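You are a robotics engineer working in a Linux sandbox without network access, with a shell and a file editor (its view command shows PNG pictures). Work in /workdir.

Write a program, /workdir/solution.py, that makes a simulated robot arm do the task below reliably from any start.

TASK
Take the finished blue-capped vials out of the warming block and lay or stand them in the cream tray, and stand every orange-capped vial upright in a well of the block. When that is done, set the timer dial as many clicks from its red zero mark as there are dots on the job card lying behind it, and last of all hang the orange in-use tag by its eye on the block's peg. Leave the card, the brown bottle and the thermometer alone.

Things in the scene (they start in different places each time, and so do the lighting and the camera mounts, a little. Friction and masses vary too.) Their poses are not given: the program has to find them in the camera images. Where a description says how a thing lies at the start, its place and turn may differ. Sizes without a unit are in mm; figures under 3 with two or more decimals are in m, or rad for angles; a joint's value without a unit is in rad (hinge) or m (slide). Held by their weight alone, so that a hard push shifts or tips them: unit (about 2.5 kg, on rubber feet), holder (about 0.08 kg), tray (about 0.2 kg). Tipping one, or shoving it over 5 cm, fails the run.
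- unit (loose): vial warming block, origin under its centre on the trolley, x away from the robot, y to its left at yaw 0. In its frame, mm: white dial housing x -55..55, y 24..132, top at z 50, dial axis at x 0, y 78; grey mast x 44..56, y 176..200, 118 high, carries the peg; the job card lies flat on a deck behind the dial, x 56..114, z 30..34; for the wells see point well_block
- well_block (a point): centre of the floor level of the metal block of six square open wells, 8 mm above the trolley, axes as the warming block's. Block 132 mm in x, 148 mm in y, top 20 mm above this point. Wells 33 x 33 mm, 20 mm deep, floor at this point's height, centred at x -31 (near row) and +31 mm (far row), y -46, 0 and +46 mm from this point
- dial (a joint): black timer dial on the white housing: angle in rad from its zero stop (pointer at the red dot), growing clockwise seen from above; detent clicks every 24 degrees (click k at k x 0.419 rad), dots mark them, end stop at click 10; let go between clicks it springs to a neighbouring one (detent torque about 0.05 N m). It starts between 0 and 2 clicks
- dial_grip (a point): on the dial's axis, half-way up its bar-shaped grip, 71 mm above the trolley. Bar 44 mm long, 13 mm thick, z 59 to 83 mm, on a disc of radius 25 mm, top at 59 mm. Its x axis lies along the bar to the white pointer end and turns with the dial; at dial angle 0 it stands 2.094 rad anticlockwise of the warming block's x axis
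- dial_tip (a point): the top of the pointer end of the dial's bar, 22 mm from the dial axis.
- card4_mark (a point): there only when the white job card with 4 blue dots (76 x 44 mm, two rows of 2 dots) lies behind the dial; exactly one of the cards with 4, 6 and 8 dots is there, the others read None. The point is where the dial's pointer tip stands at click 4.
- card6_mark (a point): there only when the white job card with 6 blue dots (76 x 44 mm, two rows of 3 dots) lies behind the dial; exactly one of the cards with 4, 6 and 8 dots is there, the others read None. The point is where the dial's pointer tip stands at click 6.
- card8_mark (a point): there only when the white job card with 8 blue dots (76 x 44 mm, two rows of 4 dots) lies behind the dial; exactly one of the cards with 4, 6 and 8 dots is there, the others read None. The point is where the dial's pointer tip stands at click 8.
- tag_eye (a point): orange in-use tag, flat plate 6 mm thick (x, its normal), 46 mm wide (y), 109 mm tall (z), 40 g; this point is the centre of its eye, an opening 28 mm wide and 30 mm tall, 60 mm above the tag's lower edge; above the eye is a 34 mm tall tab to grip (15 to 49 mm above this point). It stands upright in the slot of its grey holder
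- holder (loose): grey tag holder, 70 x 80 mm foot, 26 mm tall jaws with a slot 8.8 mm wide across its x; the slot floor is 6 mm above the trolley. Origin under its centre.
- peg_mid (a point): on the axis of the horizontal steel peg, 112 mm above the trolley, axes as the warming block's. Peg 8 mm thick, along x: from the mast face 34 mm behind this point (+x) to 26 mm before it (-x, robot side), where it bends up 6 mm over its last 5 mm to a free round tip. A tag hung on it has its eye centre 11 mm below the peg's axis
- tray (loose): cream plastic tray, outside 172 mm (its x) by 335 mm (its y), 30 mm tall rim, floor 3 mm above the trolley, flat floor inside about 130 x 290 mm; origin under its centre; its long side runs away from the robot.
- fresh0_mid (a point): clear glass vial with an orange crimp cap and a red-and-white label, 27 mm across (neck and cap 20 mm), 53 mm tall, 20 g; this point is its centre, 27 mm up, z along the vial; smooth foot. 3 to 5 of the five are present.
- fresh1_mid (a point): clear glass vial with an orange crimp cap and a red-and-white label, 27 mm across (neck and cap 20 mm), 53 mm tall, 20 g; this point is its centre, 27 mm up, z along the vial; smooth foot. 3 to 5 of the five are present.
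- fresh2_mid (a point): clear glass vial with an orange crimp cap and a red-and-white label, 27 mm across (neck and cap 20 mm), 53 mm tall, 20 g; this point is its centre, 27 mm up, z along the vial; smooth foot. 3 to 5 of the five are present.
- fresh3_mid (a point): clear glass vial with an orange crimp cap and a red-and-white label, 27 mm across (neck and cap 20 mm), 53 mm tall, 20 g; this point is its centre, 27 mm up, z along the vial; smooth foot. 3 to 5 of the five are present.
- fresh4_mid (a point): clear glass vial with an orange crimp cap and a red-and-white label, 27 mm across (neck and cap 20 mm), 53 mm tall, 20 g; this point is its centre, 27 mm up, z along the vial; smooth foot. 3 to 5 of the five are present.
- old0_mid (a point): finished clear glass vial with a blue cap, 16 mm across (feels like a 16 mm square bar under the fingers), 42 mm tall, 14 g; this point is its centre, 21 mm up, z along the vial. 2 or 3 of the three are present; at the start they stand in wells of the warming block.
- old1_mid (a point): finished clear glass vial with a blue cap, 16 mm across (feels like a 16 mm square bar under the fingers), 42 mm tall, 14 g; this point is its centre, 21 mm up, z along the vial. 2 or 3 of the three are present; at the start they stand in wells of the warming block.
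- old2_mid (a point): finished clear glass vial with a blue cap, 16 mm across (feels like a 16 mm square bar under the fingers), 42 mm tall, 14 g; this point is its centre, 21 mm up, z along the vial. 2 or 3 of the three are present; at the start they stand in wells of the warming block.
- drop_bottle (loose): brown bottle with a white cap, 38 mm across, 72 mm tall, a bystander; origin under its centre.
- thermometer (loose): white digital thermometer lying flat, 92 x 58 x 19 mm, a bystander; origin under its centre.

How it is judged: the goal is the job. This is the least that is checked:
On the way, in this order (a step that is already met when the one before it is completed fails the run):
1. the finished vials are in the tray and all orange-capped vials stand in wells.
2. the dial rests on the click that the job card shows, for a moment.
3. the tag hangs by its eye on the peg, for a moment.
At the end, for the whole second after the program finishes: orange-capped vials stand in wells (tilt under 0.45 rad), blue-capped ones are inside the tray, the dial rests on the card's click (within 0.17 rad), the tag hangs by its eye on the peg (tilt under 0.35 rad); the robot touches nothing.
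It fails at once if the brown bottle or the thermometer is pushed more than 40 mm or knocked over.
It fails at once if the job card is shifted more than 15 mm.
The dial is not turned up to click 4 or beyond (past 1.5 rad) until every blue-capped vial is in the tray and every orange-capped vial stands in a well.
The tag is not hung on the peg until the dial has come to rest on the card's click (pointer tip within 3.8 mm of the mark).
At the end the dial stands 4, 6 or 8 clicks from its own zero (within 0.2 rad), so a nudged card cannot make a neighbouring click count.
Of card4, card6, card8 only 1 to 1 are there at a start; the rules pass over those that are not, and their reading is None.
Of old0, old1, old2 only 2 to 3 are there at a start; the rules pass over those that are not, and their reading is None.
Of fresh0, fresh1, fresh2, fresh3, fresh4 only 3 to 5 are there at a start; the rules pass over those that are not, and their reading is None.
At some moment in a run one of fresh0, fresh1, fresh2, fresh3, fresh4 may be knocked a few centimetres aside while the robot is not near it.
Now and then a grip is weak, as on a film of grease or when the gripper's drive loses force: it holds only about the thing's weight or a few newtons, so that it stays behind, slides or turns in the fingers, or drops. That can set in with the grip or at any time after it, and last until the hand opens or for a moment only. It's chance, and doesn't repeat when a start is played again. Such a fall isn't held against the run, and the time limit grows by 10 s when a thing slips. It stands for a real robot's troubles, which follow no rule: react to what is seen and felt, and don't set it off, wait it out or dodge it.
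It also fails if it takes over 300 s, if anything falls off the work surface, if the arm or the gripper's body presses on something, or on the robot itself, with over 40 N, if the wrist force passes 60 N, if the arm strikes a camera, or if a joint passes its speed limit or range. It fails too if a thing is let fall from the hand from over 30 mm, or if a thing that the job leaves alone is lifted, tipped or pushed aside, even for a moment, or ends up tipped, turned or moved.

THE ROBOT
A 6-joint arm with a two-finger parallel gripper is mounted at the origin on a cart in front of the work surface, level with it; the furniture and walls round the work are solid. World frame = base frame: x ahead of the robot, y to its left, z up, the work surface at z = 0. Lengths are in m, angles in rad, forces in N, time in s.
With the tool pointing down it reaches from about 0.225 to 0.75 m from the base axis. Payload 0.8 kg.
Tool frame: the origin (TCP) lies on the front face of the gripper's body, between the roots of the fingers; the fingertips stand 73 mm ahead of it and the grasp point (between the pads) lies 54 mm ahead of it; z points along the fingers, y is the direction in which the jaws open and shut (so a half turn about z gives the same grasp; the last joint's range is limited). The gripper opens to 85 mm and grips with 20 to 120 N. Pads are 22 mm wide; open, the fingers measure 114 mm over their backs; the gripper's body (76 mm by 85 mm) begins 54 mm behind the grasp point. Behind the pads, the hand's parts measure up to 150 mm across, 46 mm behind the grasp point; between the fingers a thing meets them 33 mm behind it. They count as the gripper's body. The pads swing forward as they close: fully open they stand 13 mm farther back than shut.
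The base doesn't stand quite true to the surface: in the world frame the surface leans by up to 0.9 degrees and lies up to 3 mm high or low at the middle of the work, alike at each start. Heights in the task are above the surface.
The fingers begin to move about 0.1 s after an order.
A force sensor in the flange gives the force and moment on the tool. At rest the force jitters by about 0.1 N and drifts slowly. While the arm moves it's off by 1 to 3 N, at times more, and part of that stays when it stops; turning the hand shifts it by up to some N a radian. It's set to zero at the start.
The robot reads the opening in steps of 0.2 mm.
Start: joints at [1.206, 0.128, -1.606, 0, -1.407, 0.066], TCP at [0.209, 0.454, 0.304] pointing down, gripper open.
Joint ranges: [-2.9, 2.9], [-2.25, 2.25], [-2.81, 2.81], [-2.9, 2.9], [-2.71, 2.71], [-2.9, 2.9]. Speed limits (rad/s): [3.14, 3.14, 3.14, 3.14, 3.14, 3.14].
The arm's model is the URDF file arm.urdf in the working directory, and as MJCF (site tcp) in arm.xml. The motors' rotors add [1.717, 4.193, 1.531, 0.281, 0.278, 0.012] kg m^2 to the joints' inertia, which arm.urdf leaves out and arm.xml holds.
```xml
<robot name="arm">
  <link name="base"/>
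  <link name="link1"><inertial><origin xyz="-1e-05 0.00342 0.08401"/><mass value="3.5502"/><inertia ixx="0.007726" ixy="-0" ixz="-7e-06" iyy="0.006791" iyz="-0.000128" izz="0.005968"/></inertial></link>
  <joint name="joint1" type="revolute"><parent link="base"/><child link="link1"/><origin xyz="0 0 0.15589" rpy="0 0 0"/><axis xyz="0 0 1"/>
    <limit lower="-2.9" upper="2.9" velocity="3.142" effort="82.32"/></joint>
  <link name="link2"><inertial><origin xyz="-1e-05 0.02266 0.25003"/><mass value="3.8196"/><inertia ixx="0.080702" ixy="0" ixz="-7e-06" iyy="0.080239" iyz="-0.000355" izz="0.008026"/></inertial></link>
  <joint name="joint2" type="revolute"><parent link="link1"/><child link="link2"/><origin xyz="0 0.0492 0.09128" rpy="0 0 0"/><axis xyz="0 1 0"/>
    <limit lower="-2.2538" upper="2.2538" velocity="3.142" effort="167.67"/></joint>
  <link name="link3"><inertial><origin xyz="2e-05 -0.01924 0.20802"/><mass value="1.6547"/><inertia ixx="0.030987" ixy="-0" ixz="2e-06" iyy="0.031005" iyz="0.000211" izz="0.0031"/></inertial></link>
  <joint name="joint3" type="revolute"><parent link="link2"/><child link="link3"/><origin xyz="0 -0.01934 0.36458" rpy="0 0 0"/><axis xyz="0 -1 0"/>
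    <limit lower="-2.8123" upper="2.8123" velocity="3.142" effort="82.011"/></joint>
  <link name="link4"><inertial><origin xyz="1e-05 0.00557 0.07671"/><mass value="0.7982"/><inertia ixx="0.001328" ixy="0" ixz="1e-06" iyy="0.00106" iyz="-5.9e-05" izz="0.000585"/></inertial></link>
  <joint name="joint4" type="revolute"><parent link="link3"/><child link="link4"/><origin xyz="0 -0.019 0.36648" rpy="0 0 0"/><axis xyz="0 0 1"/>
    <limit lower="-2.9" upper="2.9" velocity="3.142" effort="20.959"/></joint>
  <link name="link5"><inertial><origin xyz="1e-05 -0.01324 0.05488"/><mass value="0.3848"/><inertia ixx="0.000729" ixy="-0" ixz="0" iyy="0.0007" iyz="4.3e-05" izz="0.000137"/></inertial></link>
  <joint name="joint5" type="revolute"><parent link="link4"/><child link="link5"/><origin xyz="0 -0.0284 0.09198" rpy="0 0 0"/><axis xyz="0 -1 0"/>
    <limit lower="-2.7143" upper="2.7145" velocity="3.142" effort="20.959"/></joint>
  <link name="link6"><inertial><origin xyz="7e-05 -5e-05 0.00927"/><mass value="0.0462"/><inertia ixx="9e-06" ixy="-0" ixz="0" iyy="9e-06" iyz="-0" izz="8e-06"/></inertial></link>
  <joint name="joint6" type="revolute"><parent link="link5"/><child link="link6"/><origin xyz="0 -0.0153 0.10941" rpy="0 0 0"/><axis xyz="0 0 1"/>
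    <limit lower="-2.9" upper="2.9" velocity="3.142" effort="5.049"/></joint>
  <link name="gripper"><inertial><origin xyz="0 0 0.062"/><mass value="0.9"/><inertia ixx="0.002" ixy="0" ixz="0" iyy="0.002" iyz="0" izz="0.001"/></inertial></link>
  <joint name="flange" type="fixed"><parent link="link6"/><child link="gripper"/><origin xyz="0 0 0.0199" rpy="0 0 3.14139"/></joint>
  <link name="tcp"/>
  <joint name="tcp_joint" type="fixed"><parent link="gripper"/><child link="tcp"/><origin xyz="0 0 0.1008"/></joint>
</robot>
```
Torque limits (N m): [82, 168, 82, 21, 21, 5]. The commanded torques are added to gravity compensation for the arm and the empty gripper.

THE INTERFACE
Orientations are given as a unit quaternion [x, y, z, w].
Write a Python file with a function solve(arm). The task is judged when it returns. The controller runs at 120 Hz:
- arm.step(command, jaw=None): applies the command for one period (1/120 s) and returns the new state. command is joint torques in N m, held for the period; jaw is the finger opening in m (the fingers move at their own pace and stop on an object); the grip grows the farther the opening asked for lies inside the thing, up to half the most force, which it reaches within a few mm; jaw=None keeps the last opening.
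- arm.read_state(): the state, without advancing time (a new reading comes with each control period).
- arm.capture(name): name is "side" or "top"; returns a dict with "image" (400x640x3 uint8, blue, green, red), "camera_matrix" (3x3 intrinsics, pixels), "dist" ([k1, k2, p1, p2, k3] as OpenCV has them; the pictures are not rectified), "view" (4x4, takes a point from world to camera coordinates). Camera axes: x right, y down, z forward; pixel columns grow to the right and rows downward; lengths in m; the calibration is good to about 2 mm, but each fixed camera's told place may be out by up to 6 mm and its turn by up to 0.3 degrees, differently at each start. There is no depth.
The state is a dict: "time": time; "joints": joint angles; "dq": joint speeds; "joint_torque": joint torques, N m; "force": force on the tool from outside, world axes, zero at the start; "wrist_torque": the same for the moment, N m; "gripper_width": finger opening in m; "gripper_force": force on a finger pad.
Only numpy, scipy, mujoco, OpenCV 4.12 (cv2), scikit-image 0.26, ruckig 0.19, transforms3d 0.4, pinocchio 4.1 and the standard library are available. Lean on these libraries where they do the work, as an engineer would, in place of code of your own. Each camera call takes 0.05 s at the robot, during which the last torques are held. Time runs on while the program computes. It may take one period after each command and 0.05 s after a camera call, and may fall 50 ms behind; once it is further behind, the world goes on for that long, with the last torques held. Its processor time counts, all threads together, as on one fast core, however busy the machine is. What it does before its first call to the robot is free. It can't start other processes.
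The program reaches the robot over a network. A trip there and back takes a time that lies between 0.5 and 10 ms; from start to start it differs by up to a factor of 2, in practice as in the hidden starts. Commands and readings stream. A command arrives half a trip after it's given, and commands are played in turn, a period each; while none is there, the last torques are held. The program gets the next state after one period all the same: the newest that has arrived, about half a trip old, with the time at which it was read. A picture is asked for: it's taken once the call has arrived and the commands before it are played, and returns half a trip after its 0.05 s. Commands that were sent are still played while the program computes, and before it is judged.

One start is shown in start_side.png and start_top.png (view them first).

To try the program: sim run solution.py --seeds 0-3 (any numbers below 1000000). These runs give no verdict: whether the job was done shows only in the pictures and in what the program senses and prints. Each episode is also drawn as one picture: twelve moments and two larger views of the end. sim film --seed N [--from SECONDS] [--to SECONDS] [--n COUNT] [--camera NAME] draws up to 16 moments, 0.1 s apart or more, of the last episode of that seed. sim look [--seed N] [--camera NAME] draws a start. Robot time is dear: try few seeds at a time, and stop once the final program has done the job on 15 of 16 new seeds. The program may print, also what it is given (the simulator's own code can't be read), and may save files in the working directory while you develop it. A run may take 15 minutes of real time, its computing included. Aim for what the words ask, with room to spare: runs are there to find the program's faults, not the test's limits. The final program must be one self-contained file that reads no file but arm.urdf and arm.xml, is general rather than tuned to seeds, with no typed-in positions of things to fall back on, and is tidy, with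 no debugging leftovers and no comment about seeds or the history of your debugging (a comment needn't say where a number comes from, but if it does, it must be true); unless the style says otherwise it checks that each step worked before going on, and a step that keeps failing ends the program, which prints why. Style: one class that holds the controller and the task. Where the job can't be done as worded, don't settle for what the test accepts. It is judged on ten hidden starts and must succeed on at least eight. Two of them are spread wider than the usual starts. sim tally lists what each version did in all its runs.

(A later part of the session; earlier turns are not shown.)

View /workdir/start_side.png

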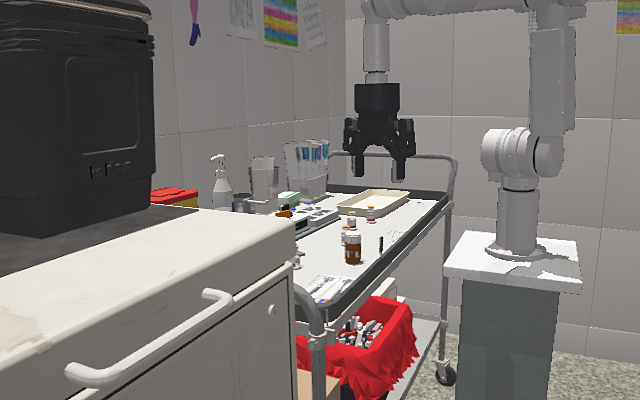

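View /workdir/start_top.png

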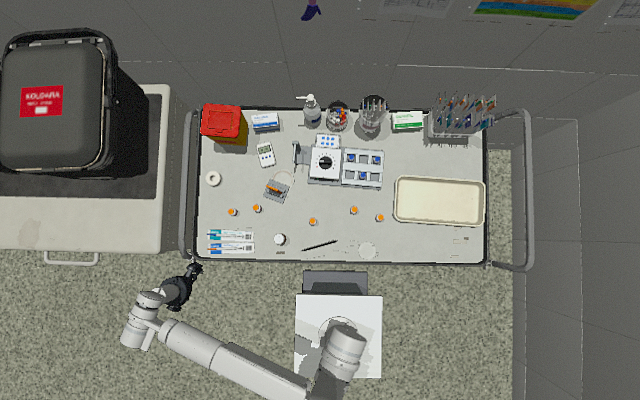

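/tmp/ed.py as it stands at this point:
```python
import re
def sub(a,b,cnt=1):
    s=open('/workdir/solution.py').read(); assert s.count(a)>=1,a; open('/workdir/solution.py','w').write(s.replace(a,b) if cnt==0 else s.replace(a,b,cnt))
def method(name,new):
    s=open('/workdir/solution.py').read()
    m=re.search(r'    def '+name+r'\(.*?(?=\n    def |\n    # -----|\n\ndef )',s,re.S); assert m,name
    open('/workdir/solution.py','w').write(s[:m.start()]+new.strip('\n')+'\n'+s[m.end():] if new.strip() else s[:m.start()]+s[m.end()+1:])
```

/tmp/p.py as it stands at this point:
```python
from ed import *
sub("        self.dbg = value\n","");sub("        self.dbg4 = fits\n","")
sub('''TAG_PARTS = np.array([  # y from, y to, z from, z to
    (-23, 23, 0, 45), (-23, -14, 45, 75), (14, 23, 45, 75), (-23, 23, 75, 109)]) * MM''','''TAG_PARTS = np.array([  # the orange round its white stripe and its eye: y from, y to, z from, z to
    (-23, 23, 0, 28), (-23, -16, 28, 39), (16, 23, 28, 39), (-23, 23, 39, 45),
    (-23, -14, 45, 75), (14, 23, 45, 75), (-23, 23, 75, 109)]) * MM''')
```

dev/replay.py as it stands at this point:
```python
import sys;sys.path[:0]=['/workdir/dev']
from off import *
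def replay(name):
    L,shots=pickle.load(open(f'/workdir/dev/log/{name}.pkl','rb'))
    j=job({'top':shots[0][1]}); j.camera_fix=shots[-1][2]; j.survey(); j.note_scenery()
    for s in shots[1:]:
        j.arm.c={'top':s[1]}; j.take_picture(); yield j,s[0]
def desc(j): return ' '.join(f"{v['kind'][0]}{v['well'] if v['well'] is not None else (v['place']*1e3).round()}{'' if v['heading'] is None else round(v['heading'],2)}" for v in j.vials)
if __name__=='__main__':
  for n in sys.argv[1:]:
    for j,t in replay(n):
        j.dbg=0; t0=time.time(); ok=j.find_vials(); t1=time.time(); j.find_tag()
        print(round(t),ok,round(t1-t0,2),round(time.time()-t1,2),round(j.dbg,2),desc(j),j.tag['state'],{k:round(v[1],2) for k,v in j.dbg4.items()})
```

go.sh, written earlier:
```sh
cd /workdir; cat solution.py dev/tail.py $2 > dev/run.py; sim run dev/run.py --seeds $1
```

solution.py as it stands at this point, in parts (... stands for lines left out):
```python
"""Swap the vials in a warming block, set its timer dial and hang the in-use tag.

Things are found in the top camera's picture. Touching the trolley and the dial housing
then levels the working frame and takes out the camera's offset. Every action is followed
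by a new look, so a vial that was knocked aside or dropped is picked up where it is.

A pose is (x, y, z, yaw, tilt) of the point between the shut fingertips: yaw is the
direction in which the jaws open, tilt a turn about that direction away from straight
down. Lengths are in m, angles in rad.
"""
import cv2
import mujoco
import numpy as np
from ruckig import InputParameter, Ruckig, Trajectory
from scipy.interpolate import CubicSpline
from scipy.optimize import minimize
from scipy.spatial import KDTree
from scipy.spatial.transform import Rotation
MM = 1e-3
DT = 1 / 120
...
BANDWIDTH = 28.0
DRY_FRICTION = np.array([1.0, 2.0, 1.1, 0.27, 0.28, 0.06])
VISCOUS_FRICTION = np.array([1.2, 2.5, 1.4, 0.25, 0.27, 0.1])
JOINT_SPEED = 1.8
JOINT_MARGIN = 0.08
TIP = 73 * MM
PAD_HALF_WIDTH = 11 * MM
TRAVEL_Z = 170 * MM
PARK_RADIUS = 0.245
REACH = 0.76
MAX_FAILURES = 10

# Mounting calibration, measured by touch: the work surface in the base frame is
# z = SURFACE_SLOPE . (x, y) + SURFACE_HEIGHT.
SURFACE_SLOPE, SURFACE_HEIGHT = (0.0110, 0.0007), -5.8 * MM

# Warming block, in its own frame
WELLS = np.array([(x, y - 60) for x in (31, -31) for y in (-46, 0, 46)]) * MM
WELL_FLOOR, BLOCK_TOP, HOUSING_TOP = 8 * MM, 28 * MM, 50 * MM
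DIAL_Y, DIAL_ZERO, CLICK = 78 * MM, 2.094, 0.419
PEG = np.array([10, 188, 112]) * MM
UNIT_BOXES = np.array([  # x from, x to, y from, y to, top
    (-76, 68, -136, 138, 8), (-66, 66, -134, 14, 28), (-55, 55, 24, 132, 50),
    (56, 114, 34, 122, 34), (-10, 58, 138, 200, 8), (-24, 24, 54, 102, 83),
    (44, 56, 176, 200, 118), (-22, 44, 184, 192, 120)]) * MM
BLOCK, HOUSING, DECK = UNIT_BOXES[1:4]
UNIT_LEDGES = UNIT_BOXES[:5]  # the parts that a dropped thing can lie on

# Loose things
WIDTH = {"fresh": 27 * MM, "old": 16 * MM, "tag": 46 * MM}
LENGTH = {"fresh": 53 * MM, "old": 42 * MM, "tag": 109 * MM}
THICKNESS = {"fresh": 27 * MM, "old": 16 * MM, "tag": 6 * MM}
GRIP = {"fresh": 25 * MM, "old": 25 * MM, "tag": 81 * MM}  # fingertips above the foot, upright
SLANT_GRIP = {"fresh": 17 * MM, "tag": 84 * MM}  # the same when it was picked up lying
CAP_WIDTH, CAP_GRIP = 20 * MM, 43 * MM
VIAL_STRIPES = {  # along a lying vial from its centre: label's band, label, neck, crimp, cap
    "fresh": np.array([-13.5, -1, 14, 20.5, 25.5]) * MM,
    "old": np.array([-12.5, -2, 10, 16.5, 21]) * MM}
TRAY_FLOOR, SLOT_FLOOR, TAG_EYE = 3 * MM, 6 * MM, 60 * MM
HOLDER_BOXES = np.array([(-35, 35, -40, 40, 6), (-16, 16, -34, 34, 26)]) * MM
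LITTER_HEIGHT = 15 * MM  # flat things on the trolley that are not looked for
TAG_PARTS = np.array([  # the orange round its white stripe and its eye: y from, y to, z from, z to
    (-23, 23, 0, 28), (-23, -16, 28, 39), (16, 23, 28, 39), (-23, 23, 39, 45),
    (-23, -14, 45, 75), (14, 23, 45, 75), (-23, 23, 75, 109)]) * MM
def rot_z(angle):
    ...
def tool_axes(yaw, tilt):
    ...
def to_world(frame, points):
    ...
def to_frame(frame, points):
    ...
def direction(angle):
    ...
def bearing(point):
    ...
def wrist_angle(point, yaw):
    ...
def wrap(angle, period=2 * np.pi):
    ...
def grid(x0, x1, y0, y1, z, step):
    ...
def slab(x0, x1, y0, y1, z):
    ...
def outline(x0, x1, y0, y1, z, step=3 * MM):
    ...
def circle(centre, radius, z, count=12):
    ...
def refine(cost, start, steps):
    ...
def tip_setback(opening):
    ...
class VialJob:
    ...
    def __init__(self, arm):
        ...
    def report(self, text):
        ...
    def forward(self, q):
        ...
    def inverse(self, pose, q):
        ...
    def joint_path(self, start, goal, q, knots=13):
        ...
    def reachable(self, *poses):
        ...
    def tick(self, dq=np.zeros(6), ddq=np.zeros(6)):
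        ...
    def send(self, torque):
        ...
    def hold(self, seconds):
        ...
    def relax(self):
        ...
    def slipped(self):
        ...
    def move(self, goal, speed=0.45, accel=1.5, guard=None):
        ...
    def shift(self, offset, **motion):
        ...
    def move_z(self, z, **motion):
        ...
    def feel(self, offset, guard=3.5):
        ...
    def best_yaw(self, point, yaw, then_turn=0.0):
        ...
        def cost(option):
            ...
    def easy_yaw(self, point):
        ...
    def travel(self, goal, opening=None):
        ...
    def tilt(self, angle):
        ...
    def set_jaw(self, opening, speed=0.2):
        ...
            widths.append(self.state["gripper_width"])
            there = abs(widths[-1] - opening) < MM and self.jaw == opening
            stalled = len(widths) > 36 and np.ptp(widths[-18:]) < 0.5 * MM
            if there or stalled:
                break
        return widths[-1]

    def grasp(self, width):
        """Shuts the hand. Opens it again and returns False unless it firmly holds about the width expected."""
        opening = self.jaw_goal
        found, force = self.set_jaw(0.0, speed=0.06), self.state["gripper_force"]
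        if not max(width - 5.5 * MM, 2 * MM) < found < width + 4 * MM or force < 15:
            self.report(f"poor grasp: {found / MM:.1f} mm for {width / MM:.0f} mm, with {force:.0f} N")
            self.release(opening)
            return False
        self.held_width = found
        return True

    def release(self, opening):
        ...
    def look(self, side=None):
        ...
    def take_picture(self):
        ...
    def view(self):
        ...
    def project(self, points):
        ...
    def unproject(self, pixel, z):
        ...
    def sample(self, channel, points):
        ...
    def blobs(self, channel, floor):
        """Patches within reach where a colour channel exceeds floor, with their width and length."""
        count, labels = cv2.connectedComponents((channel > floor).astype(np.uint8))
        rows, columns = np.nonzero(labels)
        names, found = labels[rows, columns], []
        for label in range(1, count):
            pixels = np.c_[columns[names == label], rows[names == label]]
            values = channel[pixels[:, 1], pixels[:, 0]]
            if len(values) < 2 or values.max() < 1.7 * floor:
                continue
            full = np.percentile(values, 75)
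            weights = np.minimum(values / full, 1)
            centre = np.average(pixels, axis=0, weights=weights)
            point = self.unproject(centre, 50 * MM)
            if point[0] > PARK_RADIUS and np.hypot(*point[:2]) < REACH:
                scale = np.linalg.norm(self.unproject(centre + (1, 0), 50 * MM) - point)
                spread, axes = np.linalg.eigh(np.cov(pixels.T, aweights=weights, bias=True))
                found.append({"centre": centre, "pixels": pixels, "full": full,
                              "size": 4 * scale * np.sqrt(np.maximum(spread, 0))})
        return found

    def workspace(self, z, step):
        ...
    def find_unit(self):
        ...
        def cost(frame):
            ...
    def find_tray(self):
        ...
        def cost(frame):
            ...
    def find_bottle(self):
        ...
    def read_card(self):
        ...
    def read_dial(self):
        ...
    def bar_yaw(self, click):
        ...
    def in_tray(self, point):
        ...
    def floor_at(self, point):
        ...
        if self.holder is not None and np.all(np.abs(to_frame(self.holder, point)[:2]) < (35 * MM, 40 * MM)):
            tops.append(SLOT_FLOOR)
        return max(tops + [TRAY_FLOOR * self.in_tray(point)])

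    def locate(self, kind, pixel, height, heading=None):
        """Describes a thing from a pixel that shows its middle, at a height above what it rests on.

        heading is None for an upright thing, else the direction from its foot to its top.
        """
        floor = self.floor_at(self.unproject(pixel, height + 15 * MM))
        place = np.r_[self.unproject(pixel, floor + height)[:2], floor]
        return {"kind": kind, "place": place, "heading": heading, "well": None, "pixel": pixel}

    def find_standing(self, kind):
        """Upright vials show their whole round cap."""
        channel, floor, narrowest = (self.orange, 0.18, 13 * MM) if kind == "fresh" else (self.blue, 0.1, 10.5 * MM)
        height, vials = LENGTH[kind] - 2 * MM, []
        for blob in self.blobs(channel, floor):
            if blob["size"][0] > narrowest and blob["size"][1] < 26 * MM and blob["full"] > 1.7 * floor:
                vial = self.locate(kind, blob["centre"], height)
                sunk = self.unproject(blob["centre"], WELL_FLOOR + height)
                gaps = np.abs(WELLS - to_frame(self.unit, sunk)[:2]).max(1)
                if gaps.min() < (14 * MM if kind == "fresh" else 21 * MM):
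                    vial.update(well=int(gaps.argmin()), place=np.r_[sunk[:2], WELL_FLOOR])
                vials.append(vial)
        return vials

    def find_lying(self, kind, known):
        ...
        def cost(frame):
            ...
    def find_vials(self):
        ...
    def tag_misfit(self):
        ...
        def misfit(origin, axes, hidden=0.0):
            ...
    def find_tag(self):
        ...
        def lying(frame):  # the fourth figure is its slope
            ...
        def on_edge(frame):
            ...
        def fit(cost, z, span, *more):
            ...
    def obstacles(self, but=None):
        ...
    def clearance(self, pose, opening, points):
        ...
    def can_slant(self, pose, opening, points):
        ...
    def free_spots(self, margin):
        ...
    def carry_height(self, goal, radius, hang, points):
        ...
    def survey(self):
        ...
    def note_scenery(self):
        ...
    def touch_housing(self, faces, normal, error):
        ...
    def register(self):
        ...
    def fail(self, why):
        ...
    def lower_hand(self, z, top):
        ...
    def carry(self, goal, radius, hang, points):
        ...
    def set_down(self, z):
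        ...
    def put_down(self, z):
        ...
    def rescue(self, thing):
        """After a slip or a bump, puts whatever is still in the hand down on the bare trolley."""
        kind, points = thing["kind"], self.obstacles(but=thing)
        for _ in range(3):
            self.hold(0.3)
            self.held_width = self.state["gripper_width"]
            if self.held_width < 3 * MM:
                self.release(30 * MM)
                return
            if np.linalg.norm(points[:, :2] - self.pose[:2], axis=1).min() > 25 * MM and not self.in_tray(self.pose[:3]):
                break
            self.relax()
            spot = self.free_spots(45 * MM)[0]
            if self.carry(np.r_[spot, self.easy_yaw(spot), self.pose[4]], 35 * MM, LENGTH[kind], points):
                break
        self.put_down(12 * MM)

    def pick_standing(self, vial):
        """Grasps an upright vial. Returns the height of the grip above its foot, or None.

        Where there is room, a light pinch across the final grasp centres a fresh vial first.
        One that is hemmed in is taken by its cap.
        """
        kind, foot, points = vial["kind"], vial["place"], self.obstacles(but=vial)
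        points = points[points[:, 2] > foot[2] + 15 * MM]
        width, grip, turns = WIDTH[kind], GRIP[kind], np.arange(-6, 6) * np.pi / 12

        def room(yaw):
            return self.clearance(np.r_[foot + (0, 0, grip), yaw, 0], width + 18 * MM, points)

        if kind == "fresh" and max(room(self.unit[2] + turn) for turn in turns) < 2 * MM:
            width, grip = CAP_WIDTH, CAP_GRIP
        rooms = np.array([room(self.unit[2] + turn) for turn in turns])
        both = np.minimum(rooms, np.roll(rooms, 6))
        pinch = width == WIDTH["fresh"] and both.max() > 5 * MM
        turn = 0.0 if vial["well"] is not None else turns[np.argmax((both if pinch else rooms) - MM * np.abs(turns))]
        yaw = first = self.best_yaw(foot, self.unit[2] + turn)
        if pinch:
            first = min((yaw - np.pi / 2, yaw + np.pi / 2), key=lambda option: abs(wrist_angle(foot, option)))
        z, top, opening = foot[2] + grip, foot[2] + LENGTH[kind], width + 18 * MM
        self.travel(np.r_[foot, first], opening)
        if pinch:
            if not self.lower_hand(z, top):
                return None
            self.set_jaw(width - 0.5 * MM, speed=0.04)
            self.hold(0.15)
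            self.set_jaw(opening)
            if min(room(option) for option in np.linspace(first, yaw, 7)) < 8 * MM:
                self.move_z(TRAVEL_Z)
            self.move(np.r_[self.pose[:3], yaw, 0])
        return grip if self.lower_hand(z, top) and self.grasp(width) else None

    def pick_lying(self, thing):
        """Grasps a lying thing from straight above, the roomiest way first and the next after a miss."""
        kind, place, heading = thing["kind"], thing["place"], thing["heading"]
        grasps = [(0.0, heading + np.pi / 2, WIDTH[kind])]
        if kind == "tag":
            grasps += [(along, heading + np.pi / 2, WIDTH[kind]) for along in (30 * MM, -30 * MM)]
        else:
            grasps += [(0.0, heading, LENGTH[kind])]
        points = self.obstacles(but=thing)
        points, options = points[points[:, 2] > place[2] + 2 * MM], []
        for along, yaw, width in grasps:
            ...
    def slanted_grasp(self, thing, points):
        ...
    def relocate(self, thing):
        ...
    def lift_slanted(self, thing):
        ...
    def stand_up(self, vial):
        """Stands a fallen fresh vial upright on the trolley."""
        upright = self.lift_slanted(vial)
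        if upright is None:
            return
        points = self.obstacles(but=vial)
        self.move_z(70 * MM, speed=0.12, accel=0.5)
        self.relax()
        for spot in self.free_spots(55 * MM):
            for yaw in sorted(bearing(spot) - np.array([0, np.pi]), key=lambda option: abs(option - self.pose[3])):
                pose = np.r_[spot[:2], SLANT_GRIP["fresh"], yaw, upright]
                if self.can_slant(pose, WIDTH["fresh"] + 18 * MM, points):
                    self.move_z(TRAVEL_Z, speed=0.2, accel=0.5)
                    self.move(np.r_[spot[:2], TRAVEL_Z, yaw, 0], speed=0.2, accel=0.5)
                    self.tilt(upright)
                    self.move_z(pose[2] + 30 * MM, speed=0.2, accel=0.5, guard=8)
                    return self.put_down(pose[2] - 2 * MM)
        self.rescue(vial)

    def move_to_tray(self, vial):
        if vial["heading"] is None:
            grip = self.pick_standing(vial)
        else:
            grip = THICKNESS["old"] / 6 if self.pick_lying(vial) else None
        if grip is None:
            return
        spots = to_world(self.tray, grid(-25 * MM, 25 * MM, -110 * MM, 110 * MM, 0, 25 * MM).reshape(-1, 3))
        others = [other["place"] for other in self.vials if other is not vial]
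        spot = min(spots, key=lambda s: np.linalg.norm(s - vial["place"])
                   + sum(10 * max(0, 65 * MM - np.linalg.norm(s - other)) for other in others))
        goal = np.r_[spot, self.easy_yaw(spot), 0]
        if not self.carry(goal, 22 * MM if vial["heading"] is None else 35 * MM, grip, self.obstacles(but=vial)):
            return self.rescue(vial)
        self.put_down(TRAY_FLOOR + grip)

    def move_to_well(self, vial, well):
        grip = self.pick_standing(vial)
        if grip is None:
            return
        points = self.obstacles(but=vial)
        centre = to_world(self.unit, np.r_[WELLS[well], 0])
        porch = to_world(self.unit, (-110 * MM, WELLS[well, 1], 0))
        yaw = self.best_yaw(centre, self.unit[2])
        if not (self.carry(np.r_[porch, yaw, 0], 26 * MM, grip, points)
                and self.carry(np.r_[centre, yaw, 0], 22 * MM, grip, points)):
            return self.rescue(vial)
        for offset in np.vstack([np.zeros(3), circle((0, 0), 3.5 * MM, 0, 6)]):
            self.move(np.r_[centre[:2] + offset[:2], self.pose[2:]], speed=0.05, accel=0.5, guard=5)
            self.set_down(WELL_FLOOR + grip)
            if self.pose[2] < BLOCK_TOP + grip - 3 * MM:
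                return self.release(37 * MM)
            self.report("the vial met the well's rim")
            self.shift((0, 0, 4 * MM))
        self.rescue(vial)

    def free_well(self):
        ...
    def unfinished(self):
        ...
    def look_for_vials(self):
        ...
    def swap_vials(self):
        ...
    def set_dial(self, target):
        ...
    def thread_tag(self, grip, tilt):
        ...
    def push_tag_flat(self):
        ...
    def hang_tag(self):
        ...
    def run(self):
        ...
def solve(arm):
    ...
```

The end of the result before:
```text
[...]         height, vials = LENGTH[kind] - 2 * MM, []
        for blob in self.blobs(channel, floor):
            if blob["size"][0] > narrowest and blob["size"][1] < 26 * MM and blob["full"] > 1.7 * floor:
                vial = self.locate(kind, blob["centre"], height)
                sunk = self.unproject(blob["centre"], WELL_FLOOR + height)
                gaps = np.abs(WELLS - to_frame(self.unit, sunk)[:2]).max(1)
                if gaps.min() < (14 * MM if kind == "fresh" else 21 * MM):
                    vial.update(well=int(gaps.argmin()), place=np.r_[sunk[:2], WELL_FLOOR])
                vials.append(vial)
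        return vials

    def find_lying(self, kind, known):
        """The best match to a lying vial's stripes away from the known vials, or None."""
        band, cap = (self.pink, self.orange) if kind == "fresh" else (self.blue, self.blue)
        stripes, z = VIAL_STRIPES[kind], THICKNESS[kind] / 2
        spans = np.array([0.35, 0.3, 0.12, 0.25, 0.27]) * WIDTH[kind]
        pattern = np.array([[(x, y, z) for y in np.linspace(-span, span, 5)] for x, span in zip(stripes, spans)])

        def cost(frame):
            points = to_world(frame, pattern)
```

```bash
cd /workdir; cat > /tmp/p.py <<'E'
from ed import *
sub('''Things are found in the top camera's picture. Touching the trolley and the dial housing
then levels the working frame and takes out the camera's offset. Every action is followed
by a new look, so a vial that was knocked aside or dropped is picked up where it is.

A pose is (x, y, z, yaw, tilt) of the point between the shut fingertips: yaw is the
direction in which the jaws open, tilt a turn about that direction away from straight
down. Lengths are in m, angles in rad.''','''Things are found in the top camera's picture, and two touches on the dial housing take out
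that camera's offset. Every action is followed by a new look, so a thing that was knocked
aside or dropped is picked up where it is.

The working frame is the base frame levelled on the trolley. A pose is (x, y, z, yaw, tilt)
of the point between the shut fingertips: yaw is the direction in which the jaws open, tilt
a turn about that direction away from straight down. Lengths are in m, angles in rad.''')
sub("WELL_FLOOR, BLOCK_TOP, HOUSING_TOP = 8 * MM, 28 * MM, 50 * MM","WELL_FLOOR, BLOCK_TOP = 8 * MM, 28 * MM")
sub('''spread, axes = np.linalg.eigh(''','''spread = np.linalg.eigvalsh(''')
sub('''    (-76, 68, -136, 138, 8), (-66, 66, -134, 14, 28), (-55, 55, 24, 132, 50),
    (56, 114, 34, 122, 34), (-10, 58, 138, 200, 8), (-24, 24, 54, 102, 83),
    (44, 56, 176, 200, 118), (-22, 44, 184, 192, 120)]) * MM''','''    (-76, 68, -136, 138, 8),  # base plate
    (-66, 66, -134, 14, 28),  # well block
    (-55, 55, 24, 132, 50),  # dial housing
    (56, 114, 34, 122, 34),  # card deck
    (-10, 58, 138, 200, 8),  # foot of the mast
    (-24, 24, 54, 102, 83),  # dial
    (44, 56, 176, 200, 118),  # mast
    (-22, 44, 184, 192, 120),  # peg
]) * MM''')
sub('''        heading is None for an upright thing, else the direction from its foot to its top.
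''','''        heading is None for an upright thing, else the direction from its foot to its top.
        lean is the direction in which a vial leans out of a well, if it does.
''')
sub('''"heading": heading, "well": None, "pixel"''','''"heading": heading, "well": None, "lean": None, "pixel"''')
sub('''                gaps = np.abs(WELLS - to_frame(self.unit, sunk)[:2]).max(1)
                if gaps.min() < (14 * MM if kind == "fresh" else 21 * MM):
                    vial.update(well=int(gaps.argmin()), place=np.r_[sunk[:2], WELL_FLOOR])
''','''                offsets = to_frame(self.unit, sunk)[:2] - WELLS
                well = int(np.abs(offsets).max(1).argmin())
                gap = np.abs(offsets[well]).max()
                if gap < (9 * MM if kind == "fresh" else 21 * MM):
                    vial.update(well=well, place=np.r_[sunk[:2], WELL_FLOOR])
                if 9 * MM <= gap < 36 * MM:
                    vial["lean"] = self.unit[2] + bearing(offsets[well])
''')
sub('''    def grasp(self, width):
        """Shuts the hand. Opens it again and returns False unless it firmly holds about the width expected."""''','''    def grasp(self, width, slack=5.5 * MM):
        """Shuts the hand. Opens it again and returns False unless it firmly holds about that width."""''')
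sub("max(width - 5.5 * MM, 2 * MM) < found < width + 4 * MM","max(width - slack, 2 * MM) < found < width + 7 * MM")
method('pick_standing','''
    def pick_standing(self, vial):
        """Grasps an upright vial. Returns the height of the grip above its foot, or None.

        Where there is room, a light pinch across the final grasp centres a fresh vial first.
        One that is hemmed in is taken by its cap, one that leans is taken across its lean.
        """
        kind, foot, points = vial["kind"], vial["place"], self.obstacles(but=vial)
        leaning = vial["lean"] is not None
        points = points[points[:, 2] > foot[2] + 15 * MM]
        width, grip, turns = WIDTH[kind], GRIP[kind], np.arange(-6, 6) * np.pi / 12
        wanted = vial["lean"] + np.pi / 2 if leaning else self.unit[2]

        def room(yaw):
            return self.clearance(np.r_[foot + (0, 0, grip), yaw, 0], width + 18 * MM, points)

        if kind == "fresh" and not leaning and max(room(wanted + turn) for turn in turns) < 2 * MM:
            width, grip = CAP_WIDTH, CAP_GRIP
        rooms = np.array([room(wanted + turn) for turn in turns])
        both = np.minimum(rooms, np.roll(rooms, 6))
        pinch = width == WIDTH["fresh"] and not leaning and both.max() > 5 * MM
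        merit = both if pinch else rooms if kind == "fresh" and not leaning else np.minimum(rooms, 2 * MM)
        yaw = first = self.best_yaw(foot, wanted + turns[np.argmax(merit - MM * np.abs(turns))])
        if pinch:
            first = min((yaw - np.pi / 2, yaw + np.pi / 2), key=lambda option: abs(wrist_angle(foot, option)))
        z, top, opening = foot[2] + grip, foot[2] + LENGTH[kind], width + 18 * MM
        self.travel(np.r_[foot, first], opening)
        if pinch:
            if not self.lower_hand(z, top):
                return None
            self.set_jaw(width - 0.5 * MM, speed=0.04)
            self.hold(0.15)
            self.set_jaw(opening)
            if min(room(option) for option in np.linspace(first, yaw, 7)) < 8 * MM:
                self.move_z(TRAVEL_Z)
            self.move(np.r_[self.pose[:3], yaw, 0])
        if leaning:
            self.lower_hand(BLOCK_TOP + 10 * MM, top)
            return grip if self.grasp(width, slack=12 * MM) else None
        return grip if self.lower_hand(z, top) and self.grasp(width) else None
''')
sub('''        points = self.obstacles(but=vial)
        centre =''','''        if vial["lean"] is not None:
            return self.rescue(vial)
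        points = self.obstacles(but=vial)
        centre =''')
sub('''        """After a slip or a bump, puts whatever''','''        """After a slip, a bump or a crooked grasp, puts whatever''')
E
PYTHONPATH=/tmp python /tmp/p.py; sed -i "s/j.dbg=0; //; s/,round(j.dbg,2),desc(j),j.tag\['state'\],.*/,desc(j),j.tag['state'])/" dev/replay.py; python dev/replay.py lying2 | tail -12 | head -4
cat > dev/t4.py <<'E'
class Test(Logged):
    n=0; cap=False; drop=None
    def tick(s,*a):
        if s.drop and s.held_width and s.drop(s): s.jaw=s.state['gripper_width']+.008; s.hold_open=14; s.drop=None; s.report('staged drop')
        if getattr(s,'hold_open',0): s.hold_open-=1; s.jaw=s.held_width+.008; s.jaw_speed=.3
        super().tick(*a)
    def clearance(s,pose,o,p):
        return 0 if s.cap and abs(pose[2]-.025)<1e-4 else super().clearance(pose,o,p)
    def move_to_tray(s,v):
        if not hasattr(s,'b'):
            s.b=1; s.drop=lambda s: to_frame(s.unit,s.pose[:3]*0+s.forward(s.q_ref)[0])[1]<to_frame(s.unit,v['place'])[1]-.012
        super().move_to_tray(v)
    def move_to_well(s,v,w):
        s.n+=1; s.report(f"lean {v['lean']}")
        if s.n==1:
            s.pick_standing(v); c=to_world(s.unit,np.r_[WELLS[4]+(.009,.002),0])
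            s.carry(np.r_[c,s.best_yaw(c,s.unit[2]+1.57),0],.025,.025,s.obstacles(but=v)); s.release(.06); s.hold(.5); return
        if s.n==4: s.drop=lambda s: np.linalg.norm(s.forward(s.q_ref)[0][:2]-v['place'][:2])>.04
        s.cap=s.n==6
        super().move_to_well(v,w); s.cap=False
    def hang_tag(s):
        s.find_tag(); p=s.tag['place']+(0,0,.099)
        s.travel(np.r_[p,s.best_yaw(p,s.tag['frame'][2])],opening=.03); s.lower_hand(p[2],.115); s.grasp(.006)
        s.thread_tag(.081,0.); s.look(); super().hang_tag()
MAX_FAILURES=20
E
bash dev/go.sh 9 dev/t4.py | tee /tmp/o
```

```text
149 True 0.16 0.2 f1 f0 f[411. 228.   0.] o[ 564. -200.    3.] o[ 539. -323.    3.] o[ 589. -273.    3.]4.29 standing
165 True 0.19 0.2 f2 f1 f0 o[ 564. -200.    3.] o[ 539. -323.    3.] o[ 590. -274.    3.]4.33 standing
173 True 0.16 0.22 f2 f1 f0 o[ 564. -200.    3.] o[ 539. -323.    3.] o[ 589. -273.    3.]4.31 standing
185 True 0.16 0.16 f2 f1 f0 o[ 564. -200.    3.] o[ 540. -323.    3.] o[ 589. -273.    3.]4.3 edgewise
seed 9: ran (166.43 s, 1.56 s of it while the program computed)
  peaks (forces smoothed over 0.04 s; joint_speed as a share of its limit): {'wrist_N': 15.97, 'joint_speed': 0.55}
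  printed:
    Traceback (most recent call last):
      File "/workdir/dev/run.py", line 1174, in solve
        try: job.run()
             ~~~~~~~^^
      File "/workdir/dev/run.py", line 1147, in run
        self.swap_vials()
        ~~~~~~~~~~~~~~~^^
      File "/workdir/dev/run.py", line 1051, in swap_vials
        self.fail("that vial is not in its place yet")
        ~~~~~~~~~^^^^^^^^^^^^^^^^^^^^^^^^^^^^^^^^^^^^^
      File "/workdir/dev/run.py", line 807, in fail
        raise RuntimeError(f"too many failed steps, the last one: {why}")
    RuntimeError: too many failed steps, the last one: that vial is not in its place yet
       0.1 s  3 finished and 3 fresh vials, 4 dots on the card
       9.0 s  the camera was off by [-6.7 -1.8] mm
      11.0 s  6 to go: standing old vial at [617. -84.   8.] mm
      15.2 s  staged drop
      18.4 s  that vial is not in its place yet
      18.4 s  6 to go: lying old vial at [ 571. -130.    0.] mm
      22.4 s  poor grasp: 0.6 mm for 16 mm, with 0 N
      24.8 s  that vial is not in its place yet
      24.8 s  6 to go: standing old vial at [565. -27.   8.] mm
      34.1 s  5 to go: lying old vial at [ 570. -129.    0.] mm
      37.5 s  poor grasp: 0.6 mm for 16 mm, with 0 N
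      40.0 s  that vial is not in its place yet
      40.0 s  5 to go: lying old vial at [ 569. -128.    0.] mm
      43.4 s  poor grasp: 0.6 mm for 16 mm, with 0 N
      45.8 s  that vial is not in its place yet
      45.8 s  5 to go: lying old vial at [ 571. -130.    0.] mm
      49.9 s  poor grasp: 0.6 mm for 42 mm, with 0 N
      52.7 s  that vial is not in its place yet
      52.7 s  5 to go: lying old vial at [ 570. -129.    0.] mm
      56.6 s  poor grasp: 0.6 mm for 42 mm, with 0 N
      59.4 s  that vial is not in its place yet
      59.4 s  5 to go: lying old vial at [ 570. -129.    0.] mm
      63.0 s  poor grasp: 0.6 mm for 16 mm, with 0 N
      65.5 s  that vial is not in its place yet
      65.5 s  5 to go: lying old vial at [ 570. -129.    0.] mm
      69.4 s  poor grasp: 0.6 mm for 42 mm, with 0 N
      72.2 s  that vial is not in its place yet
      72.2 s  5 to go: standing old vial at [631.   9.   8.] mm
      82.2 s  4 to go: lying old vial at [ 570. -129.    0.] mm
      86.2 s  poor grasp: 0.6 mm for 16 mm, with 0 N
      88.7 s  that vial is not in its place yet
      88.7 s  4 to go: lying old vial at [ 570. -129.    0.] mm
      92.6 s  poor grasp: 0.6 mm for 42 mm, with 0 N
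      95.4 s  that vial is not in its place yet
      95.4 s  4 to go: lying old vial at [253. -49.   0.] mm
      99.2 s  poor grasp: 0.6 mm for 42 mm, with 0 N
     101.1 s  that vial is not in its place yet
     101.1 s  4 to go: lying old vial at [ 570. -129.    0.] mm
     105.1 s  poor grasp: 0.6 mm for 42 mm, with 0 N
     107.9 s  that vial is not in its place yet
     107.9 s  4 to go: lying old vial at [ 570. -129.    0.] mm
     111.5 s  poor grasp: 0.6 mm for 16 mm, with 0 N
     114.0 s  that vial is not in its place yet
     114.0 s  4 to go: lying old vial at [ 570. -129.    0.] mm
     117.9 s  poor grasp: 0.6 mm for 42 mm, with 0 N
     120.7 s  that vial is not in its place yet
     120.7 s  4 to go: lying old vial at [249. -47.   0.] mm
     124.5 s  poor grasp: 0.6 mm for 42 mm, with 0 N
     126.4 s  that vial is not in its place yet
     126.4 s  4 to go: lying old vial at [ 570. -129.    0.] mm
     130.2 s  poor grasp: 0.6 mm for 42 mm, with 0 N
     133.0 s  that vial is not in its place yet
     133.0 s  4 to go: lying old vial at [ 570. -129.    0.] mm
     136.6 s  poor grasp: 0.6 mm for 16 mm, with 0 N
     139.1 s  that vial is not in its place yet
     139.1 s  4 to go: lying old vial at [ 571. -130.    0.] mm
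     142.5 s  poor grasp: 0.6 mm for 16 mm, with 0 N
     145.0 s  that vial is not in its place yet
     145.0 s  4 to go: lying old vial at [ 571. -130.    0.] mm
     148.8 s  poor grasp: 0.6 mm for 42 mm, with 0 N
     151.6 s  that vial is not in its place yet
     151.6 s  4 to go: lying old vial at [ 570. -129.    0.] mm
     155.5 s  poor grasp: 0.6 mm for 42 mm, with 0 N
     158.3 s  that vial is not in its place yet
     158.3 s  4 to go: lying old vial at [ 571. -130.    0.] mm
     162.1 s  poor grasp: 0.6 mm for 42 mm, with 0 N
     164.9 s  that vial is not in its place yet
    log 95755184
seed 9 drawn, picture: /workdir/pics/film_36_9.png
1 run
```

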